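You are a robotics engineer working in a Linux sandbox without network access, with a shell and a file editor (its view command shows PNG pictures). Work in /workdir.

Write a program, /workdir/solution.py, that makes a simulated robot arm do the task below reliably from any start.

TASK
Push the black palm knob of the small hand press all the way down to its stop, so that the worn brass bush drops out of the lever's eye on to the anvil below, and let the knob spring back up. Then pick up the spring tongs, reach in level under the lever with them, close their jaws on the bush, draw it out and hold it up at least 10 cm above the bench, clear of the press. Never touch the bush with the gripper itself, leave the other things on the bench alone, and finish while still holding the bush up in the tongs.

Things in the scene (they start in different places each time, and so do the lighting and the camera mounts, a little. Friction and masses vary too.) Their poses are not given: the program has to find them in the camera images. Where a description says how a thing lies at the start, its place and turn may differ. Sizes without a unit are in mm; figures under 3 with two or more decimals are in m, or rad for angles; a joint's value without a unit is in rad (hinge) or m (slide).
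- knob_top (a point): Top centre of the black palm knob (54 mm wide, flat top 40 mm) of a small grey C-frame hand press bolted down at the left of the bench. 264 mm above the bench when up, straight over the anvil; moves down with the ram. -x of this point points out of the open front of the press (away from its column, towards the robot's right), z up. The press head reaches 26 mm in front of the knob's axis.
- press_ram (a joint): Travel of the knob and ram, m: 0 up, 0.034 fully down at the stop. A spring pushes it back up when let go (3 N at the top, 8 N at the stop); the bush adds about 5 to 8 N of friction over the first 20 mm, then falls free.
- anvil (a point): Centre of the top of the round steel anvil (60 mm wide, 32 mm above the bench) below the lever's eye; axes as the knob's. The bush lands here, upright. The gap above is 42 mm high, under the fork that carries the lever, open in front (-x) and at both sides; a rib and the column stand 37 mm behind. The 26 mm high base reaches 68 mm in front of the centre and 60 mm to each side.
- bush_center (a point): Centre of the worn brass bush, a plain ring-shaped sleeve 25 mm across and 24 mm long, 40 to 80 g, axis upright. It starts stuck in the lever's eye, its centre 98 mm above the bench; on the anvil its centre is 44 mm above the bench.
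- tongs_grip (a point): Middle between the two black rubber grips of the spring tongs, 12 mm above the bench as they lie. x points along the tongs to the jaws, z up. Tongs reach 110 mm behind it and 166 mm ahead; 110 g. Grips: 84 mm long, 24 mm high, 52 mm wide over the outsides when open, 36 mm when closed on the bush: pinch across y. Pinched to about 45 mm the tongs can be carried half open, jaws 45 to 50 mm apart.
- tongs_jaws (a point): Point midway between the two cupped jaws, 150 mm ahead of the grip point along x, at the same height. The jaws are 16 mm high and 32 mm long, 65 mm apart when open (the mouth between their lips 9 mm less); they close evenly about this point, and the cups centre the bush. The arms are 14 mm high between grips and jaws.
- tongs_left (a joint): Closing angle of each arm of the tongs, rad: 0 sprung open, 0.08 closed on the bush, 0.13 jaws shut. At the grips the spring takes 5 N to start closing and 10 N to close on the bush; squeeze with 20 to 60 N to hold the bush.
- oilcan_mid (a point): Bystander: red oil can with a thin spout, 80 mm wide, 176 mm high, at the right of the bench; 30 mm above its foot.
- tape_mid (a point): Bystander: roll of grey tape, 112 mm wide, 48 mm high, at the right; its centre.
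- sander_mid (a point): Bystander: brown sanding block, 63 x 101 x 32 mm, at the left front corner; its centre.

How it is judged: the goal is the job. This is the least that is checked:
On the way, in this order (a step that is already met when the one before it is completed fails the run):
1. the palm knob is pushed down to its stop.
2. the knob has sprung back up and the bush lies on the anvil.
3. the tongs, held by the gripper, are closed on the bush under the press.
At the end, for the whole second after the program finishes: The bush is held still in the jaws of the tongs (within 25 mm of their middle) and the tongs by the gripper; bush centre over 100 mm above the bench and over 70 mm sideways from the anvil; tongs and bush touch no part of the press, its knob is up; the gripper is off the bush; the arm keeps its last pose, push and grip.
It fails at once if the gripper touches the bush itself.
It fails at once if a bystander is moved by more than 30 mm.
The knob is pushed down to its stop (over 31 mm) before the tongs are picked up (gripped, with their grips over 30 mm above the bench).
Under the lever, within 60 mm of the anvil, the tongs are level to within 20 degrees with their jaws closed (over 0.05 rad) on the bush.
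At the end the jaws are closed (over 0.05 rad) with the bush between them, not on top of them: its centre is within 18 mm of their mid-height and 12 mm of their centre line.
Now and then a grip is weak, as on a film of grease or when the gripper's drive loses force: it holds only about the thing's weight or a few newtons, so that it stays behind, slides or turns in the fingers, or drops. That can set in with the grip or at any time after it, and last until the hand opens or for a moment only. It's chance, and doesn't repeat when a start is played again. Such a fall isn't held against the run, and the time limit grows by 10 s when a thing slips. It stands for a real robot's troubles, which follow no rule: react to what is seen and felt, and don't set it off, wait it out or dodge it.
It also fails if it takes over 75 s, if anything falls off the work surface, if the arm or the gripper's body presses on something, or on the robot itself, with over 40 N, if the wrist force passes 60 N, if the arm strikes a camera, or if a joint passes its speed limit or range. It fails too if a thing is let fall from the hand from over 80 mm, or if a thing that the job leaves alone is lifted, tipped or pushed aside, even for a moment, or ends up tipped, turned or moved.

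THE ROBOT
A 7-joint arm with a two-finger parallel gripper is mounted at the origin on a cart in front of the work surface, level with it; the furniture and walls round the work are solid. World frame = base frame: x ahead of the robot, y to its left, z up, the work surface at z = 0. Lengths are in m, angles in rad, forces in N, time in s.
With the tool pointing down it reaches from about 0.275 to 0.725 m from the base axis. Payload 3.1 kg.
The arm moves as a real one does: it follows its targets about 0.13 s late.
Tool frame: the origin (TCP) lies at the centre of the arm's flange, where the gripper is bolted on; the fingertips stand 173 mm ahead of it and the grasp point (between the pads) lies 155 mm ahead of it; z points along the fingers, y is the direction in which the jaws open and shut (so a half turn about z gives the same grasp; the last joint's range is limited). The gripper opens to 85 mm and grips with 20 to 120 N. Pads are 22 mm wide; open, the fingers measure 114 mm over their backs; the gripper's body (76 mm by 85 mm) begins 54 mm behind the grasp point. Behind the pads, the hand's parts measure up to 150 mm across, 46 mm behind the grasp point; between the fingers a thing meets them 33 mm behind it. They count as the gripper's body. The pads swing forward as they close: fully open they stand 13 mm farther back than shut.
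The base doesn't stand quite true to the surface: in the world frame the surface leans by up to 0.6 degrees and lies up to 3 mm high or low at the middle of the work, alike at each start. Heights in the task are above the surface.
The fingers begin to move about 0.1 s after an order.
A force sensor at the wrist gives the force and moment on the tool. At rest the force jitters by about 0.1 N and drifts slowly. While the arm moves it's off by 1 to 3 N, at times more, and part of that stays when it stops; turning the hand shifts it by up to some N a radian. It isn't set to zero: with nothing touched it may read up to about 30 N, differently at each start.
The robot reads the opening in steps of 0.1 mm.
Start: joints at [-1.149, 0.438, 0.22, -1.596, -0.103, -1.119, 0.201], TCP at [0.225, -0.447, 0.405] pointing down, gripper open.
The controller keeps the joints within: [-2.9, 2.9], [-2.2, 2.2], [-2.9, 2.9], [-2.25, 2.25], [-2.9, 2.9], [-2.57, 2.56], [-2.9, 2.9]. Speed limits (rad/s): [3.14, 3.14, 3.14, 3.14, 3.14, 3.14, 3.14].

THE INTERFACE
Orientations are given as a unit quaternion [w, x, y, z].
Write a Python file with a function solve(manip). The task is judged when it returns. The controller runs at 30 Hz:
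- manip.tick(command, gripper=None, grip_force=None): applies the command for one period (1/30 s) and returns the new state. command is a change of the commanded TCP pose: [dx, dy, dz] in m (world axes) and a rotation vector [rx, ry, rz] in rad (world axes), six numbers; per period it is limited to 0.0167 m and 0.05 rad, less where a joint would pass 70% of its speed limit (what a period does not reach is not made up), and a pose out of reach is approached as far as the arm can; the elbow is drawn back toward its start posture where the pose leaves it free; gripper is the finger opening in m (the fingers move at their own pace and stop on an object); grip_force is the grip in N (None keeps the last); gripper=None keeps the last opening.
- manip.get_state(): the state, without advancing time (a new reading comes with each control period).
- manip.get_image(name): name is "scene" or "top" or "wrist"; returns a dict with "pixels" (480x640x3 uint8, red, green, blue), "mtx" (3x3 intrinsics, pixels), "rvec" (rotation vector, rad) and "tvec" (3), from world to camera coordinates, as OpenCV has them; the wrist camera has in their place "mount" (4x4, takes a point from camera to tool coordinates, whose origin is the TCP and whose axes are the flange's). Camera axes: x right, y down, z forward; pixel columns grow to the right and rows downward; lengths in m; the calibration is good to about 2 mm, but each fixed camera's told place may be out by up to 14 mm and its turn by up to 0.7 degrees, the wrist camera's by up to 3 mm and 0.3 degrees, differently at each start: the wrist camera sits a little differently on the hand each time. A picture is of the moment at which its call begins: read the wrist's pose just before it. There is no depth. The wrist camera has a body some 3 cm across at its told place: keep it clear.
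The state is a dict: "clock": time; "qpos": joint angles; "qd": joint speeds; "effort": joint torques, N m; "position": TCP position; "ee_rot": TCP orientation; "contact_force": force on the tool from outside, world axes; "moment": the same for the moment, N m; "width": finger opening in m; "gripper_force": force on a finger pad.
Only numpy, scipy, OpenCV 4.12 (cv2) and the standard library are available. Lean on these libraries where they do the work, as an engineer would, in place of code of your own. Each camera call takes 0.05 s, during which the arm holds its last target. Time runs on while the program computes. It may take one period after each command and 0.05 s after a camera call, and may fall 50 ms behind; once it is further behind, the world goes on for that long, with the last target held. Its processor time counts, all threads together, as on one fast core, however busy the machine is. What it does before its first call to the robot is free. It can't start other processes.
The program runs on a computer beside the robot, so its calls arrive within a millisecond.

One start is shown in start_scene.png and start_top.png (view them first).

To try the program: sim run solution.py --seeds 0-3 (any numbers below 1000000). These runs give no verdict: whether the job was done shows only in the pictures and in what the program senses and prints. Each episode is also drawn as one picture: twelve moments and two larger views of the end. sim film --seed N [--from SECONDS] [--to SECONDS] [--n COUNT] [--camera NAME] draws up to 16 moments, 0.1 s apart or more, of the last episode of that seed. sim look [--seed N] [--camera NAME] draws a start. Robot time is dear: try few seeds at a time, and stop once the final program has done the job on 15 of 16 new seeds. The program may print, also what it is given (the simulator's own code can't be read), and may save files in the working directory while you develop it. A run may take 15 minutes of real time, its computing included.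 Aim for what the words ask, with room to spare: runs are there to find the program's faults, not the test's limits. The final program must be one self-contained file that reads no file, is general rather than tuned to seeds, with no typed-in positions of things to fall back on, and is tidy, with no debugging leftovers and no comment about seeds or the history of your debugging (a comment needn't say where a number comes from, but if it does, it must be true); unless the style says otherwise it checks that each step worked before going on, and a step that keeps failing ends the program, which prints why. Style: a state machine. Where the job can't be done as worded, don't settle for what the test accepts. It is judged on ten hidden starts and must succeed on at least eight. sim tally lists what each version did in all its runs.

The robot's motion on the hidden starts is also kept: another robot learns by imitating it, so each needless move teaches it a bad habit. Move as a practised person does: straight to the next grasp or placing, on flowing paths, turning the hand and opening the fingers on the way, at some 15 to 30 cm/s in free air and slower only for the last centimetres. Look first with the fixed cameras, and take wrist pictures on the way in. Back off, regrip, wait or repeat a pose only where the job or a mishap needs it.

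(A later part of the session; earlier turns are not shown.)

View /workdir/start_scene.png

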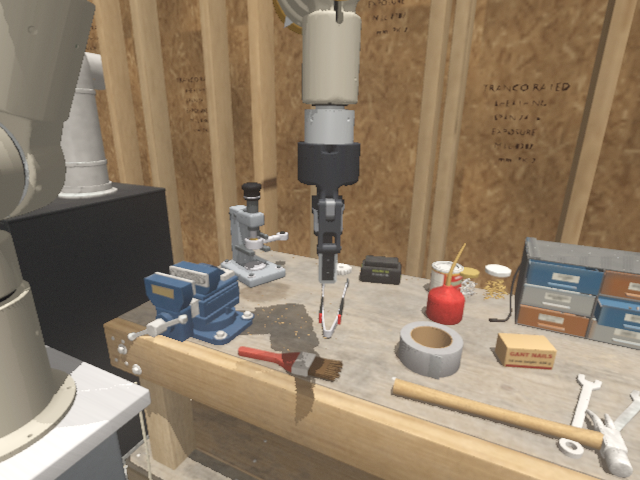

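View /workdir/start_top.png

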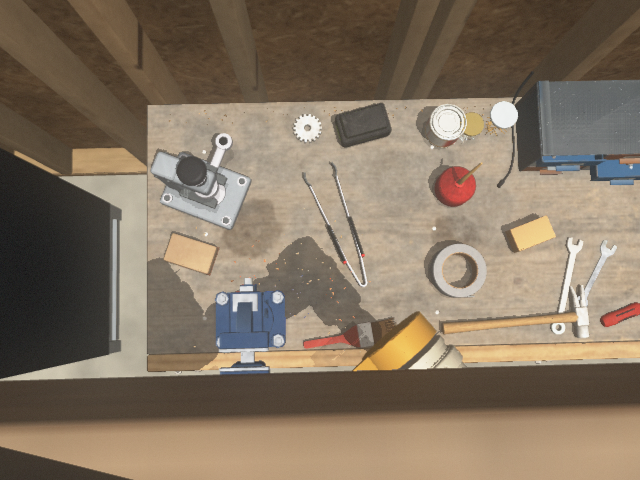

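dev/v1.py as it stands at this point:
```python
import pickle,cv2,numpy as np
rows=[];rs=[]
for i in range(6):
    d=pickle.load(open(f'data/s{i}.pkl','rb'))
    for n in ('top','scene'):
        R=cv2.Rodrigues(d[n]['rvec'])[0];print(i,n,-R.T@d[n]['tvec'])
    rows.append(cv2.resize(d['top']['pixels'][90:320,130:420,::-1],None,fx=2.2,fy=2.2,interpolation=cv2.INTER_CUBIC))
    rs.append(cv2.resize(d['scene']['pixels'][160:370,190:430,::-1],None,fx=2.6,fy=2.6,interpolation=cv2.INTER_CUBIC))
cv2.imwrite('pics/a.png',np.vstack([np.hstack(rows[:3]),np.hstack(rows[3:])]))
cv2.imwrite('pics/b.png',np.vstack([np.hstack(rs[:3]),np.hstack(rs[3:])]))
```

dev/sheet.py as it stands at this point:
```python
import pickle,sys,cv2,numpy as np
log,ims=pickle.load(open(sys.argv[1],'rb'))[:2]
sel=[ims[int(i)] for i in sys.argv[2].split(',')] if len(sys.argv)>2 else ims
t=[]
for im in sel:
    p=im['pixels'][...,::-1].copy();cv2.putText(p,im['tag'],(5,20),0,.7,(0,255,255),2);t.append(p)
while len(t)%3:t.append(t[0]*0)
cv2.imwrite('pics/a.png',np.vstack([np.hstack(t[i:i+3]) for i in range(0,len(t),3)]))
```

```bash
cd /workdir; cat > solution.py <<'E'
"""Press a bush out of a lever's eye, then take it from the anvil with spring tongs.

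The top camera finds the press and the tongs; wrist pictures taken on the way
refine them, find the fallen bush and measure how the tongs sit in the fingers.

A pose is [x, y, z, roll, pitch, yaw].  The hand's pose is that of the grasp
point, with z up along the fingers and x pointing away from the wrist camera,
so that it lines up with the tongs' own frame when it holds them.
"""
from collections import Counter

import cv2
import numpy as np
from scipy.ndimage import uniform_filter1d
from scipy.optimize import least_squares
from scipy.spatial.transform import Rotation

# Robot
RATE = 30.0
LAG = 0.125                 # the arm follows its target this late
GRASP_DEPTH = 0.155         # flange to grasp point
TIP = 0.018                 # grasp point to closed fingertips
FAST = 0.25                 # m/s in free air
TURN_SPEED = 1.1            # rad/s
EASY_REACH = 0.69           # radius the upright hand keeps within at bench level
EASY_REACH_HIGH = 0.64      # the same at the height of the knob
WRIST_TO_TIP = 0.36

# Press, in its own frame: origin on the bench under the knob, -x out of the front
KNOB_TOP = 0.264
KNOB_RIM = 0.257            # height of the knob's widest part
KNOB_RADIUS = 0.027
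RAM_TRAVEL = 0.034
ANVIL_TOP = 0.032
ANVIL_RADIUS = 0.030
BASE_TOP = 0.026
BASE_FRONT = 0.068
BASE_SIDE = 0.060
PRESS_MARKS = (             # dark discs: height, radius, outer radius of the surround, centres
    (0.108, 0.0085, 0.016, [(0.0, -0.099)]),                        # hole in the lever's far end
    (0.031, 0.0060, 0.010, [(-0.053, 0.045), (-0.053, -0.045)]),    # front bolts
)
BUSH_RADIUS = 0.0125
BUSH_LENGTH = 0.024

# Tongs, in their own frame: origin between the grips, x towards the jaws
JAWS = 0.150
TAIL = 0.110
HINGE = -0.100
GRIP_HEIGHT = 0.012         # as they lie on the bench
WIDTH_SPRUNG = 0.052
WIDTH_HALF = 0.045
WIDTH_ON_BUSH = 0.035
WIDTH_APPROACH = 0.072
GRASP_ABOVE_GRIP = 0.009    # keeps the fingertips off the bench
SQUEEZE = 40.0

# Paths of the jaws
CARRY_HEIGHT = 0.055        # above the base's bolts, below the fork
STAND_OFF = 0.065
DRAW_LEVEL = 0.070
DRAW_CLEAR = 0.115
HOLD_HEIGHT = 0.140
CAN_CLEARANCE = 0.11

BENCH_CENTRE = np.array([0.55, -0.20])      # the square searched in the top picture
BENCH_HALF = 0.36
CELL = 0.002                                # of the metric maps
UP = np.array([0.0, 0.0, 1.0])


# ---------------------------------------------------------------- geometry

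def matrix(pose):
    m = np.eye(4)
    m[:3, :3] = Rotation.from_euler("xyz", pose[3:6]).as_matrix()
    m[:3, 3] = pose[:3]
    return m


def pose_of(m):
    return np.r_[m[:3, 3], Rotation.from_matrix(m[:3, :3]).as_euler("xyz")]


def level(point, yaw):
    return np.r_[point, 0.0, 0.0, yaw]


def ahead(yaw):
    return np.array([np.cos(yaw), np.sin(yaw), 0.0])


def bearing(vector):
    return np.arctan2(vector[1], vector[0])


def flat_distance(a, b):
    return np.hypot(a[0] - b[0], a[1] - b[1])


def turned(points, yaws):
    """Plane points (n, 2) turned by each of the yaws: (len(yaws), n, 2)."""
    z = np.exp(1j * np.asarray(yaws))[:, None] * (np.asarray(points) @ [1, 1j])
    return np.stack([z.real, z.imag], axis=-1)


HAND_IN_TOOL = matrix([0, 0, GRASP_DEPTH, 0, np.pi, 0])
JAWS_IN_TONGS = matrix([JAWS, 0, 0, 0, 0, 0])


def tool_matrix(state):
    m = np.eye(4)
    m[:3, :3] = Rotation.from_quat(np.roll(state["ee_rot"], -1)).as_matrix()
    m[:3, 3] = state["position"]
    return m


# ---------------------------------------------------------------- pictures

def lightness(rgb):
    return np.log(rgb.mean(axis=-1, dtype=np.float32) + 8)


def darkness(rgb):
    return -lightness(rgb)


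def steel(rgb):
    """Bare steel stands out from the wooden bench most in blue."""
    return np.log(rgb[..., 2] + np.float32(8))


def redness(rgb):
    rgb = rgb.astype(np.float32)
    return np.clip((rgb[..., 0] - 1.5 * rgb[..., 1]) / (rgb[..., 0] + 20), 0, 1)


def brassiness(rgb):
    rgb = rgb.astype(np.float32)
    return (np.minimum(rgb[..., 0], 1.6 * rgb[..., 1]) - rgb[..., 2]) / (rgb[..., 0] + 8)


class View:
    """A picture and the geometry of its camera at that moment."""

    def __init__(self, image, state):
        self.pixels = image["pixels"]
        tool = tool_matrix(state)
        if "mount" in image:
            to_camera = np.linalg.inv(tool @ image["mount"])[:3]
        else:
            to_camera = np.c_[cv2.Rodrigues(np.asarray(image["rvec"]))[0], image["tvec"]]
        self.projection = image["mtx"] @ to_camera
        self.eye = -to_camera[:, :3].T @ to_camera[:, 3]
        self.hand = tool @ HAND_IN_TOOL
        self.width = state["width"]

    def project(self, points):
        h = points @ self.projection[:, :3].T + self.projection[:, 3]
        return h[..., :2] / h[..., 2:]

    def sample(self, points):
        """Colours at a 2-d array of world points."""
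        return cv2.remap(self.pixels, self.project(points).astype(np.float32), None,
                         cv2.INTER_LINEAR, borderMode=cv2.BORDER_REPLICATE)

    def on_plane(self, pixel, z):
        ray = np.linalg.solve(self.projection[:, :3], np.r_[pixel, 1.0])
        return self.eye + ray * (z - self.eye[2]) / ray[2]

    def plan(self, centre, half, z):
        """The level plane at height z as a metric map, indexed [x, y]."""
        size = int(2 * half / CELL)
        to_world = np.array([[0, CELL, centre[0] - half], [CELL, 0, centre[1] - half],
                             [0, 0, z], [0, 0, 1]])
        return cv2.warpPerspective(self.pixels, self.projection @ to_world, (size, size),
                                   flags=cv2.INTER_LINEAR | cv2.WARP_INVERSE_MAP,
                                   borderMode=cv2.BORDER_REPLICATE)


def look_up(values, cells):
    i = np.clip(np.rint(cells).astype(int), 0, len(values) - 1)
    return values[i[..., 0], i[..., 1]]


def dark_disc_map(view, centre, half, z, radius, surround):
    """How much darker a disc at each cell is than the ring round it."""
    n = int(surround / CELL)
    r = CELL * np.hypot(*np.mgrid[-n:n + 1, -n:n + 1])
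    disc, ring = r <= radius - CELL / 2, (r >= radius + CELL / 2) & (r <= surround)
    return cv2.filter2D(lightness(view.plan(centre, half, z)), -1,
                        ring / ring.sum() - disc / disc.sum())


def find_press(view, centre, half):
    """(x, y, yaw) of the press from its knob, lever hole and bolts, or None."""
    knob = dark_disc_map(view, centre, half, KNOB_RIM, KNOB_RADIUS, KNOB_RADIUS + 0.008)
    best = np.argpartition(knob.ravel(), -500)[-500:]
    cells = np.c_[np.unravel_index(best, knob.shape)]
    yaws = np.radians(np.arange(20, 140))
    score = np.minimum(knob.ravel()[best], 1.0)[:, None] + np.zeros(len(yaws))
    for z, radius, surround, spots in PRESS_MARKS:
        marks = dark_disc_map(view, centre, half, z, radius, surround)
        score += look_up(marks, cells[:, None, None] + turned(spots, yaws) / CELL).sum(axis=-1)
    i, j = np.unravel_index(score.argmax(), score.shape)
    if score[i, j] < 1.4:
        return None
    return np.r_[centre[:2] - half + CELL * cells[i], yaws[j]]


def knob_depression(view, axis):
    """How far below its rest height the knob's rim is seen."""
    towards = bearing(view.eye - axis) + np.radians(np.arange(-100, 101, 5))
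    spokes = np.c_[np.cos(towards), np.sin(towards), np.zeros(len(towards))]
    depths = np.arange(-0.010, RAM_TRAVEL + 0.005, 0.002)
    centres = (axis + np.outer(KNOB_RIM - depths, UP))[:, None]
    outside, inside = (lightness(view.sample(centres + spokes * (KNOB_RADIUS + d)))
                       for d in (0.004, -0.004))
    return depths[np.minimum(outside - inside, 1.0).mean(axis=1).argmax()]


def find_oil_can(view):
    """Centre of the largest solid red patch, or None."""
    red = (redness(view.plan(BENCH_CENTRE, 0.5, 0.05)) > 0.35).astype(np.uint8)
    depth = cv2.distanceTransform(red, cv2.DIST_L2, 3)
    if depth.max() * CELL < 0.015:
        return None
    labels = cv2.connectedComponents(red)[1]
    return BENCH_CENTRE - 0.5 + CELL * np.argwhere(labels == labels.flat[depth.argmax()]).mean(axis=0)


class Outline:
    """Points on a thing's outline, each with the level direction across it.

    `channel` is high on the thing.  The outline is the middle of a strip
    `strip` wide or, where that is zero, an edge with the thing behind it.
    """

    def __init__(self, channel, points, across, strip=0.0, contrast=0.15):
        self.channel, self.strip, self.contrast = channel, strip, contrast
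        self.points = np.asarray(points, float)
        self.across = np.broadcast_to(across, self.points.shape).astype(float)

    def mirrored(self):
        flip = [1, -1, 1]
        return Outline(self.channel, np.r_[self.points, self.points * flip],
                       np.r_[self.across, self.across * flip], self.strip, self.contrast)

    def search(self, view, points, across, reach):
        """Where along `across` each point's feature lies, and whether it was seen."""
        step = 0.0002
        box = round((self.strip or 0.001) / step) | 1
        gap = box + 2 if self.strip else box // 2 + 1
        n = round(reach / step) + gap
        offsets = step * np.arange(-n, n + 1)
        colours = view.sample(points[:, None] + offsets[:, None] * across[:, None])
        profile = uniform_filter1d(self.channel(colours), box, axis=1)
        before, middle, after = profile[:, :-2 * gap], profile[:, gap:-gap], profile[:, 2 * gap:]
        response = middle - np.maximum(before, after) if self.strip else before - after
        found = points + offsets[gap + response.argmax(axis=1), None] * across
        pixels = view.project(found)
        inside = np.all((pixels > 4) & (pixels < np.array(view.pixels.shape[1::-1]) - 5), axis=1)
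        return found, inside & (response.max(axis=1) > self.contrast)


def fit_outlines(view, outlines, place, guess, spread, reaches):
    """Fit the parameters of place(parameters, points) to the outlines in a picture.

    `spread` says how far each parameter may be from its guess.  Returns the
    parameters and, for each outline, the share of its points that fit.
    """
    points = np.concatenate([o.points for o in outlines])
    across = np.concatenate([o.across for o in outlines])
    cuts = np.cumsum([len(o.points) for o in outlines])[:-1]
    x = np.zeros(len(guess))
    for reach in reaches:
        here = place(guess + x * spread, points)
        normal = (place(guess + x * spread, points + 0.001 * across) - here) / 0.001
        results = [o.search(view, p, n, reach) for o, p, n
                   in zip(outlines, np.split(here, cuts), np.split(normal, cuts))]
        found, seen = (np.concatenate(r) for r in zip(*results))
        target = view.project(found)
        tangent = view.project(found + 0.001 * np.cross(UP, normal)) - target
        sideways = tangent[:, ::-1] * [1, -1] / np.linalg.norm(tangent, axis=1, keepdims=True)

        def misfit(x):
            return ((view.project(place(guess + x * spread, points)) - target) * sideways).sum(axis=1)

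        x = least_squares(lambda x: np.r_[misfit(x)[seen], x], x, loss="soft_l1",
                          max_nfev=6, ftol=1e-3).x
    fits = seen & (np.abs(misfit(x)) < 2.5)
    return guess + x * spread, np.array([f.mean() for f in np.split(fits, cuts)])


def _arc(degrees):
    a = np.radians(degrees)
    return np.c_[np.cos(a), np.sin(a), np.zeros(len(a))]


_BOW = _arc(np.linspace(125, 175, 4))
TONGS_OUTLINES = [o.mirrored() for o in (
    Outline(steel, np.linspace([-0.095, 0.0075, 0.007], [-0.056, 0.0147, 0.007], 10), [0, 1, 0], 0.003),
    Outline(steel, np.linspace([0.048, 0.0237, 0.007], [0.128, 0.0302, 0.007], 12), [0, 1, 0], 0.003),
    Outline(darkness, np.linspace([-0.036, 0.0243, 0.011], [0.036, 0.0274, 0.011], 12), [0, 1, 0]),
    Outline(steel, [HINGE, 0, 0.007] + 0.0068 * _BOW, _BOW, 0.003),
    Outline(darkness, np.linspace([0.0415, 0.0232, 0.011], [0.0415, 0.0252, 0.011], 3), [1, 0, 0]),
    Outline(redness, np.linspace([-0.0425, 0.019, 0.012], [-0.0425, 0.022, 0.012], 4), [1, 0, 0]),
    Outline(redness, np.linspace([-0.046, 0.0240, 0.011], [-0.044, 0.0240, 0.011], 2), [0, 1, 0]),
)]
COLLARS = np.array([[-0.045, 0.0203], [-0.045, -0.0203]])


def find_tongs(view, centre, half, bench):
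    """Rough pose of the lying tongs from their red collars, arms and grips, or None."""
    plan = view.plan(centre, half, bench + 0.022)
    patch = np.ones((7, 7), np.uint8)

    def thin(values):
        return cv2.dilate(cv2.morphologyEx(values, cv2.MORPH_TOPHAT, patch), patch[:3, :3])

    red = cv2.morphologyEx(redness(plan), cv2.MORPH_TOPHAT, patch)
    peaks = np.argwhere((red > 0.12) & (red == cv2.dilate(red, patch)))
    if len(peaks) == 0:
        return None
    peaks = peaks[np.argsort(-look_up(red, peaks))[:16]]
    yaws = np.radians(np.arange(-90.0, 180.0))
    origins = peaks[:, None] - turned(COLLARS[:1], yaws)[:, 0] / CELL
    tail, arms, grips = (o.points[:, :2] for o in TONGS_OUTLINES[:3])
    score = 0.0
    for values, points in ((thin(red), COLLARS[1:]), (thin(steel(plan)), np.r_[tail, arms]),
                           (thin(darkness(plan)), grips * [1, 0.88])):
        cells = origins[:, :, None] + turned(points, yaws) / CELL
        score = score + np.minimum(look_up(values, cells), 0.5).mean(axis=-1)
    i, j = np.unravel_index(score.argmax(), score.shape)
    if score[i, j] < 0.75:
        return None
    return level(np.r_[centre[:2] - half + CELL * origins[i, j], bench + GRIP_HEIGHT], yaws[j])


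def fit_tongs(view, guess, closing):
    """Pose of the tongs, their arms closed by the angle given, from a close wrist picture, or None."""
    def place(parameters, points):
        bent = points.copy()
        bent[:, 1] -= np.sign(points[:, 1]) * parameters[6] * np.maximum(points[:, 0] - HINGE, 0)
        m = matrix(parameters)
        return bent @ m[:3, :3].T + m[:3, 3]

    spread = np.array([0.01, 0.01, 0.005, 0.01, 0.05, 0.05, 0.002])
    fitted, shares = fit_outlines(view, TONGS_OUTLINES, place, np.r_[guess, closing], spread,
                                  (0.007, 0.003, 0.0015))
    tail, arms, grips, _, _, collars, _ = shares
    if max(tail, arms) < 0.5 or grips < 0.3 or collars < 0.5:
        return None
    return fitted[:6]


def find_bush(view, press, bench):
    """Centre of the bush on the anvil, the press's base or the bench, or None."""
    hsv = cv2.cvtColor(view.pixels, cv2.COLOR_RGB2HSV)
    brass = cv2.inRange(hsv, (12, 165, 35), (27, 255, 255))
    brass = cv2.morphologyEx(brass, cv2.MORPH_OPEN, np.ones((3, 3), np.uint8))
    _, _, stats, pixels = cv2.connectedComponentsWithStats(brass)
    to_press = np.linalg.inv(matrix(level(np.r_[press[:2], bench], press[2])))
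    candidates = []
    for stat, pixel in zip(stats[1:], pixels[1:]):
        if stat[cv2.CC_STAT_AREA] < 100:
            continue
        for floor in (ANVIL_TOP, BASE_TOP, 0.0):
            centre = view.on_plane(pixel, bench + floor + BUSH_LENGTH / 2)
            x, y = (to_press @ np.r_[centre, 1])[:2]
            if floor == ANVIL_TOP and np.hypot(x, y) < ANVIL_RADIUS:
                break
            if floor == BASE_TOP and x > -BASE_FRONT and abs(y) < BASE_SIDE:
                break
        side = np.cross(UP, ahead(bearing(centre - view.eye))) * 2 * BUSH_RADIUS
        size = np.linalg.norm(view.project(centre + side) - view.project(centre))
        if 0.3 < stat[cv2.CC_STAT_AREA] / size ** 2 < 1.8 and stat[2:4].max() < 2 * size and x < 0.04:
            candidates.append(centre)
    for centre in sorted(candidates, key=lambda c: flat_distance(c, press))[:3]:
        foot = _arc(np.degrees(bearing(view.eye - centre)) + np.arange(-90, 91, 6))
        outline = Outline(brassiness, foot * BUSH_RADIUS - UP * BUSH_LENGTH / 2, foot)
        xy, share = fit_outlines(view, [outline], lambda xy, points: points + np.r_[xy, centre[2]],
                                 centre[:2], 0.01, (0.008, 0.003))
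        if share[0] > 0.5:
            return np.r_[xy, centre[2]]
    return None


# ---------------------------------------------------------------- motion

class Arm:
    """Plays a queue of overlapping straight strokes, so that the path flows round its corners."""

    def __init__(self, manip):
        self.manip = manip
        self.state = manip.get_state()
        self.target = self.pose
        self.steps = np.zeros((0, 6))       # changes of the target still to be played
        self.trim = np.zeros(6)             # standing error between pose and target
        self.sent = self.target.copy()
        self.history = [np.r_[self.state["clock"], self.target]]
        self.opening = None
        self.force_zero = self.state["contact_force"]

    @property
    def pose(self):
        return pose_of(tool_matrix(self.state) @ HAND_IN_TOOL)

    @property
    def goal(self):
        return self.target + self.steps.sum(axis=0)

    @property
    def force(self):
        return np.asarray(self.state["contact_force"]) - self.force_zero

    def zero_force(self):
        self.force_zero = np.array(self.state["contact_force"])

    def look(self, camera="wrist"):
        state = self.manip.get_state()
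        return View(self.manip.get_image(camera), state)

    def add(self, goal, speed, ramp=10):
        """Queue a stroke that speeds up over `ramp` periods while the one before slows down."""
        change = goal - self.goal
        seconds = max(np.linalg.norm(change[:3]) / speed, np.linalg.norm(change[3:]) / TURN_SPEED)
        profile = np.convolve(np.ones(max(1, round(seconds * RATE))), np.hanning(ramp + 2)[1:-1])
        self._mix(change, profile, max(0, len(self.steps) - ramp + 1))

    def amend(self, change, periods):
        """Shift the rest of the path smoothly."""
        self._mix(change, np.hanning(periods + 2)[1:-1], 0)

    def _mix(self, change, profile, start):
        end = start + len(profile)
        self.steps = np.pad(self.steps, ((0, max(0, end - len(self.steps))), (0, 0)))
        self.steps[start:end] += np.outer(profile / profile.sum(), change)

    def stop(self):
        self.steps = self.steps[:0]

    def tick(self):
        self.target = self.target + self.steps[:1].sum(axis=0)
        self.steps = self.steps[1:]
        old, self.sent = self.sent, self.target - self.trim
        a, b = (matrix(p) @ np.linalg.inv(HAND_IN_TOOL) for p in (old, self.sent))
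        turn = Rotation.from_matrix(b[:3, :3] @ a[:3, :3].T).as_rotvec()
        self.state = self.manip.tick(np.r_[b[:3, 3] - a[:3, 3], turn], self.opening, SQUEEZE)
        self.history = self.history[-10:] + [np.r_[self.state["clock"], self.target]]
        times, *targets = np.transpose(self.history)
        due = [np.interp(self.state["clock"] - LAG, times, t) for t in targets]
        if np.linalg.norm(self.force) < 6:
            self.trim += 0.05 * (self.pose - due)

    def run(self, until=lambda: False, left=0, settle=0):
        """Play the queue down to `left` periods and `settle` more; True if `until` came first."""
        for _ in range(max(0, len(self.steps) - left) + settle):
            self.tick()
            if until():
                return True
        return False


# ---------------------------------------------------------------- the job

class Setback(Exception):
    """A step did not work; `resume` is the state that tries to put it right."""

    def __init__(self, reason, resume):
        super().__init__(reason)
        self.resume = resume


class Job:
    """Each state is a method that returns the next state, or None when the job is done."""

    MAX_SETBACKS = 3        # of any one state

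    def __init__(self, manip):
        self.arm = Arm(manip)
        self.bench = 0.0            # height of the surface
        self.press = None           # x, y, yaw
        self.can = None
        self.tongs = None           # pose where they lie
        self.home = None            # pose where they lay at first
        self.held = None            # their matrix in the hand
        self.bush = None
        self.bush_disturbed = False
        self.heading = None         # of the tongs as they go for the bush

    def run(self):
        setbacks = Counter()
        state = self.survey
        while state:
            try:
                state = state()
            except Setback as setback:
                name = state.__name__
                setbacks[name] += 1
                self.arm.stop()
                if setbacks[name] > self.MAX_SETBACKS:
                    print(f"Giving up in {name}: {setback}.")
                    return
                print(f"{name}: {setback}; next: {setback.resume.__name__}.")
                state = setback.resume
        print("Done: the bush is held up in the tongs.")

    # -- the press

    @property
    def axis(self):
        """The point on the bench under the knob."""
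        return np.r_[self.press[:2], self.bench]

    def over_knob(self, tip_height):
        """Hand pose with the fingertips on the knob's axis, leaning out if that is far away."""
        outward = bearing(self.axis)
        lean = max(0.0, np.hypot(*self.press[:2]) - EASY_REACH_HIGH) / WRIST_TO_TIP
        turn = (Rotation.from_rotvec(lean * np.cross(ahead(outward), UP))
                * Rotation.from_euler("z", self.press[2] + np.radians(30)))
        fingertip_edge = 0.008 * np.sin(lean)
        point = self.axis + UP * (tip_height + fingertip_edge) + turn.apply(UP * TIP)
        return np.r_[point, turn.as_euler("xyz")]

    def survey(self):
        view = self.arm.look("top")
        self.press = find_press(view, BENCH_CENTRE, BENCH_HALF)
        self.tongs = find_tongs(view, BENCH_CENTRE, BENCH_HALF, self.bench)
        self.can = find_oil_can(view)
        if self.press is None or self.tongs is None:
            raise Setback("the press or the tongs are not seen from above", self.survey)
        return self.approach_knob

    def approach_knob(self):
        arm = self.arm
        arm.opening = 0.0
        if flat_distance(arm.pose, self.axis) < 0.25:
            arm.add(np.r_[arm.goal[:2], self.over_knob(KNOB_TOP + 0.04)[2], arm.goal[3:]], FAST)
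        arm.add(self.over_knob(KNOB_TOP + 0.04), FAST, ramp=14)
        arm.run(until=lambda: flat_distance(arm.pose, self.axis) < 0.11)
        press = find_press(arm.look(), self.press, 0.16)
        if press is None or flat_distance(press, self.press) > 0.045:
            arm.run()
            raise Setback("the wrist camera does not see the press", self.approach_knob)
        # The top camera is out by much the same for everything on the bench.
        self.tongs[:2] += press[:2] - self.press[:2]
        if self.can is not None:
            self.can += press[:2] - self.press[:2]
        self.press = press
        arm.amend(self.over_knob(KNOB_TOP + 0.04) - arm.goal, 14)
        return self.push_knob

    def push_knob(self):
        arm = self.arm
        stop = KNOB_TOP - RAM_TRAVEL
        arm.add(self.over_knob(KNOB_TOP), 0.12)
        arm.add(self.over_knob(stop + 0.005), 0.06, ramp=6)
        arm.add(self.over_knob(stop - 0.008), 0.012, ramp=6)
        arm.run(until=lambda: arm.pose[2] < self.over_knob(KNOB_TOP + 0.015)[2])
        arm.zero_force()

        def above_stop():
            return arm.pose[2] - self.over_knob(stop)[2]

        # Over the last stretch the bush has fallen free and only the spring pushes back.
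        felt = arm.run(until=lambda: arm.force[2] > (14 if above_stop() < 0.008 else 28), settle=4)
        if not felt or above_stop() > 0.006:
            raise Setback("the knob's stop was not felt where it should be", self.approach_knob)
        self.bench += above_stop()
        arm.stop()
        return self.release_knob

    def release_knob(self):
        arm = self.arm
        clear = self.over_knob(KNOB_TOP + 0.018)
        arm.add(clear, 0.14, ramp=6)
        arm.add(clear + np.r_[-0.05 * ahead(self.lookout()[5]), 0, 0, 0], 0.2)
        arm.add(self.lookout(), FAST)
        arm.run(until=lambda: arm.pose[2] > clear[2] - 0.006)
        if knob_depression(arm.look(), self.axis) > 0.012:
            raise Setback("the knob has not sprung back", self.approach_knob)
        return self.locate_bush

    def lookout(self):
        """Hand pose between the press and the tongs from which the camera sees under the fork."""
        yaw = np.clip(bearing(self.axis - self.tongs[:3]), self.press[2] - 0.25, self.press[2] + 0.25)
        return level(self.axis - 0.15 * ahead(yaw) + 0.20 * UP, yaw)

    def locate_bush(self):
        arm = self.arm
        arm.opening = WIDTH_APPROACH
        first_look = self.bush is None
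        if first_look:
            arm.add(self.over_tongs(0.07), FAST)
            arm.run(until=lambda: flat_distance(arm.pose, self.axis) > 0.125)
        else:
            arm.add(self.lookout(), FAST)
            arm.run(settle=3)
        bush = find_bush(arm.look(), self.press, self.bench)
        if first_look and (bush is None or bush[2] < self.bench + BASE_TOP):
            raise Setback("the bush is not on the anvil", self.approach_knob)
        if bush is None:
            arm.add(level(self.lookout()[:3] - 0.08 * ahead(self.press[2]) + 0.12 * UP, self.press[2]), FAST)
            arm.run(settle=3)
            bush = find_bush(arm.look(), self.press, self.bench)
        if bush is None:
            raise Setback("the bush is nowhere to be seen", self.locate_bush)
        self.bush, self.bush_disturbed = bush, False
        if not first_look:
            tongs = find_tongs(arm.look(), self.tongs, 0.25, self.bench)
            self.tongs = self.tongs if tongs is None else tongs
            arm.add(self.over_tongs(0.07), FAST)
        return self.grasp_tongs

    # -- the tongs

    def over_tongs(self, height):
        return pose_of(matrix(self.tongs) @ matrix([0, 0, GRASP_ABOVE_GRIP + height, 0, 0, 0]))

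    def grasp_tongs(self):
        arm = self.arm
        arm.run(left=4)
        view = arm.look()
        tongs = find_tongs(view, self.tongs, 0.17, self.bench)
        if tongs is not None:
            tongs = fit_tongs(view, tongs, 0.0)
        if tongs is None:
            raise Setback("the tongs are not seen under the hand", self.search_tongs)
        if abs(tongs[4]) < 0.05 and tongs[2] < self.bench + GRIP_HEIGHT + 0.007:
            tongs[2:5] = self.bench + GRIP_HEIGHT, 0, 0         # flat on the bench
        if flat_distance(tongs, self.bush) < 0.075:
            raise Setback("the bush lies where the fingers would go", self.search_tongs)
        self.tongs = tongs
        if self.home is None:
            self.home = tongs
        change = self.over_tongs(0.07) - arm.goal
        if np.linalg.norm(change[:2]) > 0.015 or abs(change[5]) > 0.15:
            arm.add(self.over_tongs(0.07), FAST)
        else:
            arm.amend(change, 10)
        arm.zero_force()
        arm.add(self.over_tongs(0.015), 0.18, ramp=8)
        arm.add(self.over_tongs(0.0), 0.07, ramp=6)
        if arm.run(until=lambda: arm.force[2] > 12):
            raise Setback("the fingers met something on the way down", self.search_tongs)
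        arm.opening = WIDTH_HALF
        arm.run(until=lambda: arm.state["width"] < WIDTH_HALF + 0.002, settle=20)
        if arm.state["gripper_force"] < 2:
            raise Setback("the fingers closed on nothing", self.search_tongs)
        self.held = np.linalg.inv(matrix(arm.pose)) @ matrix(tongs)
        self.held[1, 3] = 0.0                                   # the fingers centre them
        return self.carry_tongs

    def search_tongs(self):
        """Let go, rise and look for the tongs."""
        arm = self.arm
        arm.opening = WIDTH_APPROACH
        arm.run(until=lambda: arm.state["width"] > WIDTH_SPRUNG + 0.006, settle=20)
        here = arm.pose
        arm.add(level(np.r_[here[:2], max(here[2], self.bench + 0.13)], here[5]), FAST)
        if self.bush_disturbed:
            return self.locate_bush
        arm.run(settle=2)
        tongs = find_tongs(arm.look(), here, 0.25, self.bench)
        if tongs is None:
            arm.add(level(np.r_[self.tongs[:2], self.bench + 0.25], self.tongs[5]), FAST)
            arm.run(settle=2)
            tongs = find_tongs(arm.look(), self.tongs, 0.3, self.bench)
        if tongs is None:
            raise Setback("the tongs are nowhere to be seen", self.search_tongs)
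        self.tongs = tongs
        arm.add(self.over_tongs(0.07), FAST)
        return self.grasp_tongs

    @property
    def jaws(self):
        return pose_of(matrix(self.arm.pose) @ self.held @ JAWS_IN_TONGS)

    def hand_for(self, point, yaw=None):
        """Hand pose that puts the jaws of the level tongs at a point."""
        jaws = level(point, self.heading if yaw is None else yaw)
        return pose_of(matrix(jaws) @ np.linalg.inv(self.held @ JAWS_IN_TONGS))

    def move_held(self, until=lambda: False, left=0, settle=0):
        """Play the queue while feeling that the tongs, and the bush if clamped, are still held."""
        arm = self.arm
        expected = WIDTH_HALF if arm.opening else WIDTH_ON_BUSH

        def finished():
            if arm.state["gripper_force"] < 1.5 or abs(arm.state["width"] - expected) > 0.004:
                raise Setback("the grip gave way", self.set_down)
            if np.linalg.norm(arm.force[:2]) > 12:
                raise Setback("the tongs ran into something", self.set_down)
            return until()

        arm.run(finished, left, settle)

    def check_hold(self):
        """Measure how the tongs sit in the fingers; they must not have slid or turned much."""
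        view = self.arm.look()
        closing = (WIDTH_SPRUNG - view.width) / (2 * -HINGE)
        tongs = fit_tongs(view, pose_of(view.hand @ self.held), closing)
        if tongs is None:
            raise Setback("the tongs are not where they were in the fingers", self.set_down)
        self.held = np.linalg.inv(view.hand) @ matrix(tongs)
        x, _, z, _, pitch, _ = pose_of(self.held)
        if abs(x) > 0.015 or z < -GRASP_ABOVE_GRIP - 0.008 or abs(pitch) > np.radians(6):
            raise Setback("the tongs slipped in the fingers", self.set_down)

    def choose_heading(self):
        """Straight into the press, turned as far as the arm's reach and the oil can demand."""
        near_press = flat_distance(self.bush, self.axis) < DRAW_CLEAR
        preferred = self.press[2] if near_press else self.home[5]
        back = JAWS + max(0.0, DRAW_CLEAR - flat_distance(self.bush, self.axis))
        for yaw in preferred - np.radians(np.arange(0, 36, 2)):
            grip, tail = (self.bush - d * ahead(yaw) for d in (back, back + TAIL))
            if np.hypot(*grip[:2]) < EASY_REACH and (
                    self.can is None or flat_distance(tail, self.can) > CAN_CLEARANCE):
                break
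        return yaw

    @property
    def bush_on_bench(self):
        return self.bush[2] < self.bench + BASE_TOP

    def carry_tongs(self):
        """Lift the tongs and bring the jaws in front of the bush, or over it if it lies on the bench."""
        arm = self.arm
        self.heading = self.choose_heading()
        start = self.jaws
        height = self.bench + CARRY_HEIGHT
        ready = np.r_[self.bush[:2], height]
        if not self.bush_on_bench:
            ready -= STAND_OFF * ahead(self.heading)
        lifted = np.r_[start[:2], height]
        arm.add(self.hand_for(lifted, start[5]), 0.15, ramp=8)
        if flat_distance(start, self.axis) < STAND_OFF:
            self.bush_disturbed = True
            arm.add(self.hand_for(lifted - STAND_OFF * ahead(start[5]), start[5]), 0.15)
        arm.add(self.hand_for(ready), 0.2)
        arm.run(settle=0, left=len(arm.steps) - 4)
        self.move_held(until=lambda: self.jaws[2] > height - 0.010)
        self.check_hold()
        arm.amend(self.hand_for(ready) - arm.goal, 10)
        self.move_held(left=7)
        self.check_hold()
        arm.amend(self.hand_for(ready) - arm.goal, 8)
        return self.reach_bush

    def reach_bush(self):
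        arm = self.arm
        aim = np.r_[self.bush[:2], self.bench + ANVIL_TOP + 0.015]
        if self.bush_on_bench:
            aim = self.bush + 0.005 * UP - 0.002 * ahead(self.heading)
        arm.add(self.hand_for(aim), 0.09, ramp=8)
        self.bush_disturbed = True
        self.move_held(settle=2)
        self.check_hold()
        if np.linalg.norm(self.jaws[:3] - aim) > 0.010:
            raise Setback("the jaws are not round the bush", self.set_down)
        return self.clamp_bush

    def clamp_bush(self):
        arm = self.arm
        for opening in np.linspace(WIDTH_HALF, WIDTH_ON_BUSH, 6)[1:]:
            arm.opening = opening
            arm.tick()
        arm.opening = 0.0
        firm = arm.run(until=lambda: arm.state["gripper_force"] > 0.8 * SQUEEZE, settle=20)
        if not firm or abs(arm.state["width"] - WIDTH_ON_BUSH) > 0.004:
            raise Setback("the jaws did not close firmly on the bush", self.set_down)
        return self.draw_bush

    def draw_bush(self):
        arm = self.arm
        start = self.jaws[:3] + 0.005 * UP
        out = flat_distance(start, self.axis)
        back = -ahead(self.heading)
        arm.add(self.hand_for(start), 0.05, ramp=5)
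        if out < DRAW_LEVEL:
            arm.add(self.hand_for(start + (DRAW_LEVEL - out) * back), 0.15, ramp=8)
        end = start + max(0.0, DRAW_CLEAR - out) * back
        arm.add(self.hand_for(np.r_[end[:2], self.bench + HOLD_HEIGHT]), 0.17)
        self.move_held(until=lambda: flat_distance(self.jaws, self.axis) > 0.045)
        self.check_hold()
        self.move_held(settle=4)
        return self.confirm

    def confirm(self):
        self.check_hold()
        before = self.jaws
        self.move_held(settle=5)
        self.check_hold()
        if before[2] - self.jaws[2] > 0.004 or self.jaws[2] < self.bench + 0.115:
            raise Setback("the tongs are sinking in the fingers", self.set_down)
        return None

    def set_down(self):
        """After a slip: lay the tongs back where they came from, if they are still in the fingers."""
        arm = self.arm
        jaws = self.jaws
        under_fork = flat_distance(jaws, self.axis) < ANVIL_RADIUS
        if under_fork or abs(arm.state["width"] - WIDTH_ON_BUSH) > 0.004:
            arm.opening = WIDTH_HALF
        self.tongs = level(np.r_[arm.pose[:2], self.bench + GRIP_HEIGHT], arm.pose[5])

        def dropped():
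            return arm.state["gripper_force"] < 0.5 and arm.state["width"] < WIDTH_HALF + 0.002

        arm.run(settle=6)
        if not dropped():
            here = arm.goal
            rest = self.home + level(GRASP_ABOVE_GRIP * UP, 0)
            back = max(0.0, DRAW_CLEAR - flat_distance(jaws, self.axis))
            arm.add(here - level(back * ahead(jaws[5]), 0), 0.15)
            arm.add(rest + level(min(here[2] - rest[2], 0.03) * UP, 0), 0.2)
            arm.add(rest, 0.07)
            arm.run(until=lambda: dropped() or np.linalg.norm(arm.force) > 18, settle=3)
            arm.stop()
            self.tongs = level(np.r_[arm.pose[:2], self.bench + GRIP_HEIGHT], arm.pose[5])
        return self.search_tongs


def solve(manip):
    Job(manip).run()
E
cat > dev/t1.py <<'E'
import sys,time;sys.path.insert(0,'/workdir')
from solution import *
import solution as S,pickle
np.set_printoptions(precision=4,suppress=True,linewidth=200)
def tr(fn,*names):
    "run fn and report locals"
    got={}
    def prof(fr,ev,arg):
        if ev=='return' and fr.f_code is fn.__code__: got.update(fr.f_locals)
    def g(*a):
        t=time.process_time();fn(*a);t=time.process_time()-t
        sys.setprofile(prof);r=fn(*a);sys.setprofile(None);got['ms']=round(t*1e3);return r,dict(got)
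    return g
def overlay(v,p,cl):
    im=cv2.resize(v.pixels[...,::-1],None,fx=2,fy=2,interpolation=cv2.INTER_CUBIC);m=matrix(p)
    for o in TONGS_OUTLINES:
        b=o.points.copy();b[:,1]-=np.sign(b[:,1])*cl*np.maximum(b[:,0]-HINGE,0)
        for u in v.project(b@m[:3,:3].T+m[:3,3]): cv2.circle(im,tuple(np.rint(u*2+.5).astype(int)),2,(0,255,0),-1)
    return im
if __name__=='__main__':
  cv2.setNumThreads(1)
  for i in range(6):
    d=pickle.load(open(f'data/s{i}.pkl','rb'));v=View(d['top'],d['state'])
    r,g=tr(find_press)(v,BENCH_CENTRE,BENCH_HALF);print(i,r,g['score'].max(),g['ms'])
    r,g=tr(find_tongs)(v,BENCH_CENTRE,BENCH_HALF,0);print('  ',r,np.sort(g['score'].max(1))[::-1][:3],g['ms'],find_oil_can(v))
  out=[]
  for f in ('e1','e2'):
    for im in pickle.load(open(f'data/{f}.pkl','rb'))[1]:
        if im['name']!='wrist':continue
        v=View(im,im['state']);t=im['tag']
        if t in('pre','above','back') :
            r,g=tr(find_press)(v,np.array([.61,0.]),.16);print(f,t,r,g['score'].max(),g['ms'],knob_depression(v,np.array([.624,-.011,0])))
        if t[0]=='b':
            r,g=tr(find_bush)(v,np.array([.624,-.011,1.49]),0);print(f,t,'bush',r,g['candidates'],g.get('share'),g['ms'])
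        if t in('t1','t2','t3','mov','lim'):
            r,g=tr(find_tongs)(v,np.array([.5,-.3]),.17,0);print(f,t,r,g['score'].max(),g['ms'])
            if r is not None:
                r,g=tr(fit_tongs)(v,r,0);print('    ',g['fitted'],g['shares'].round(2),g['ms'])
                if t in('t1','t2'):out.append(overlay(v,g['fitted'],g['fitted'][6]))
        elif f=='e2' and t in('g','lift','pre','in','cl','end'):
            r,g=tr(fit_tongs)(v,pose_of(v.hand@matrix([0,0,-.01,0,0,0])),(.052-v.width)/.2);print(t,pose_of(np.linalg.inv(v.hand)@matrix(g['fitted'])),g['fitted'][6],g['shares'].round(2),g['ms'])
            if t in('lift','end'):out.append(overlay(v,g['fitted'],g['fitted'][6]))
  out=[o[:,320:960] for o in out]
  cv2.imwrite('pics/a.png',np.vstack([np.hstack(out[:3]),np.hstack(out[3:6])]))
E
OPENBLAS_NUM_THREADS=1 python dev/t1.py
```

View /workdir/pics/a.png

```text
0 [ 0.674  -0.028   1.1868] 2.7529398798942566 28
   [ 0.4703 -0.2471  0.012   0.      0.      0.0698] [1.4723 0.7127 0.5404] 14 [ 0.6454 -0.5201]
1 [0.61   0.006  1.4835] 2.6879472136497498 24
   [ 0.4902 -0.2845  0.012   0.      0.      0.7854] [1.4394 0.5792 0.5345] 12 [ 0.5961 -0.5291]
2 [ 0.692  -0.03    1.2217] 2.6378496289253235 23
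   [ 0.4792 -0.3219  0.012   0.      0.      0.5061] [1.4346 0.7029 0.5963] 11 [ 0.6167 -0.5403]
3 [ 0.626  -0.112   1.2741] 2.6595217287540436 24
   [ 0.504  -0.4383  0.012   0.      0.      0.6632] [1.4555 0.6618 0.6385] 11 [ 0.6028 -0.5746]
4 [ 0.608  -0.11    1.0647] 2.7740697860717773 24
   [ 0.5073 -0.324   0.012   0.      0.      0.384 ] [1.4433 0.6375 0.588 ] 12 [ 0.6025 -0.5223]
5 [ 0.688 -0.136  1.117] 2.822616994380951 24
   [ 0.4971 -0.3151  0.012   0.      0.      0.5236] [1.4523 0.6119 0.5709] 12 [ 0.5419 -0.492 ]
e1 mov [ 0.5022 -0.3025  0.012   0.      0.      0.7854] 1.5 4
     [ 0.5043 -0.3025  0.0106 -0.0025  0.0259  0.7866  0.0004] [1. 1. 1. 1. 1. 1. 1.] 11
e1 pre [ 0.624  -0.012   1.4835] 2.744272530078888 9 0.01
e1 above [ 0.624  -0.01    1.4661] 3.037456214427948 9 0.006
e1 back [ 0.626  -0.044   1.8151] 2.1662601828575134 9 0.011999999999999999
e1 back bush None [] None 2
e1 back2 bush None [] None 2
e1 t1 [ 0.5039 -0.3077  0.012   0.      0.      0.8029] 1.44801 3
     [ 0.5034 -0.3057  0.0112 -0.0053  0.0223  0.7812 -0.001 ] [0.2  0.88 1.   0.   1.   1.   1.  ] 11
e1 t2 [ 0.5042 -0.3045  0.012   0.      0.      0.7854] 1.4743984 3
     [ 0.5032 -0.3059  0.0127 -0.0083  0.0057  0.7864  0.0006] [1.   0.75 1.   1.   1.   1.   1.  ] 11
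e1 t3 [ 0.4965 -0.3033  0.012   0.      0.      0.7679] 1.5 4
     [ 0.4974 -0.3035  0.0088 -0.0028  0.0502  0.7838 -0.0032] [1.   0.96 1.   1.   0.83 1.   1.  ] 10
e2 lim [ 0.5039 -0.3077  0.012   0.      0.      0.8029] 1.4759662 3
     [ 0.5021 -0.3087  0.0125 -0.0008  0.0158  0.7816  0.0009] [1.   0.92 0.38 1.   1.   1.   0.5 ] 10
e2 above [ 0.624  -0.01    1.4835] 2.7971904277801514 10 0.01
e2 b1 bush [ 0.6266 -0.0098  0.044 ] [array([ 0.6259, -0.0187,  0.044 ])] [1.] 5
e2 b2 bush [ 0.6266 -0.0102  0.044 ] [array([ 0.6263, -0.0135,  0.044 ])] [1.] 5
e2 b3 bush [ 0.6266 -0.0099  0.044 ] [array([ 0.6263, -0.0134,  0.044 ])] [1.] 5
e2 t1 [ 0.5042 -0.3045  0.012   0.      0.      0.7854] 1.4897048 2
     [ 0.5031 -0.3059  0.0126 -0.0052  0.0064  0.786   0.0009] [1.   0.79 1.   1.   1.   1.   1.  ] 10
e2 t2 [ 0.5025 -0.3053  0.012   0.      0.      0.7679] 1.4786367 4
     [ 0.5028 -0.306   0.0131  0.0002  0.0032  0.7874  0.0022] [1.   0.12 1.   0.38 1.   1.   1.  ] 11
g [-0.0001 -0.0026 -0.0069 -0.0017  0.001   0.0257] 0.03460145039416165 [1.   0.08 0.71 0.38 1.   1.   1.  ] 11
lift [-0.0001 -0.0026 -0.0065 -0.0049 -0.0002  0.0238] 0.03519547270387367 [1.   0.08 0.67 0.38 1.   1.   1.  ] 10
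e2 pre [ 0.638  -0.066   2.3213] 1.4448285698890686 10 0.011999999999999999
pre [-0.     -0.0025 -0.0066 -0.0015 -0.0028  0.0242] 0.034831257962607616 [1.   0.04 0.67 0.38 1.   1.   1.  ] 11
in [-0.0001 -0.0025 -0.0066 -0.0005 -0.0021  0.0243] 0.034787365807877585 [1.   0.04 0.62 0.38 1.   1.   1.  ] 11
cl [-0.0005 -0.0022 -0.0077 -0.0005  0.0049  0.0287] 0.08176233828446071 [1.   0.04 0.79 0.25 1.   1.   1.  ] 12
end [-0.0005 -0.0022 -0.0078 -0.0015  0.0043  0.0291] 0.08194886837345088 [1.   0.04 0.75 0.25 1.   1.   1.  ] 11
```

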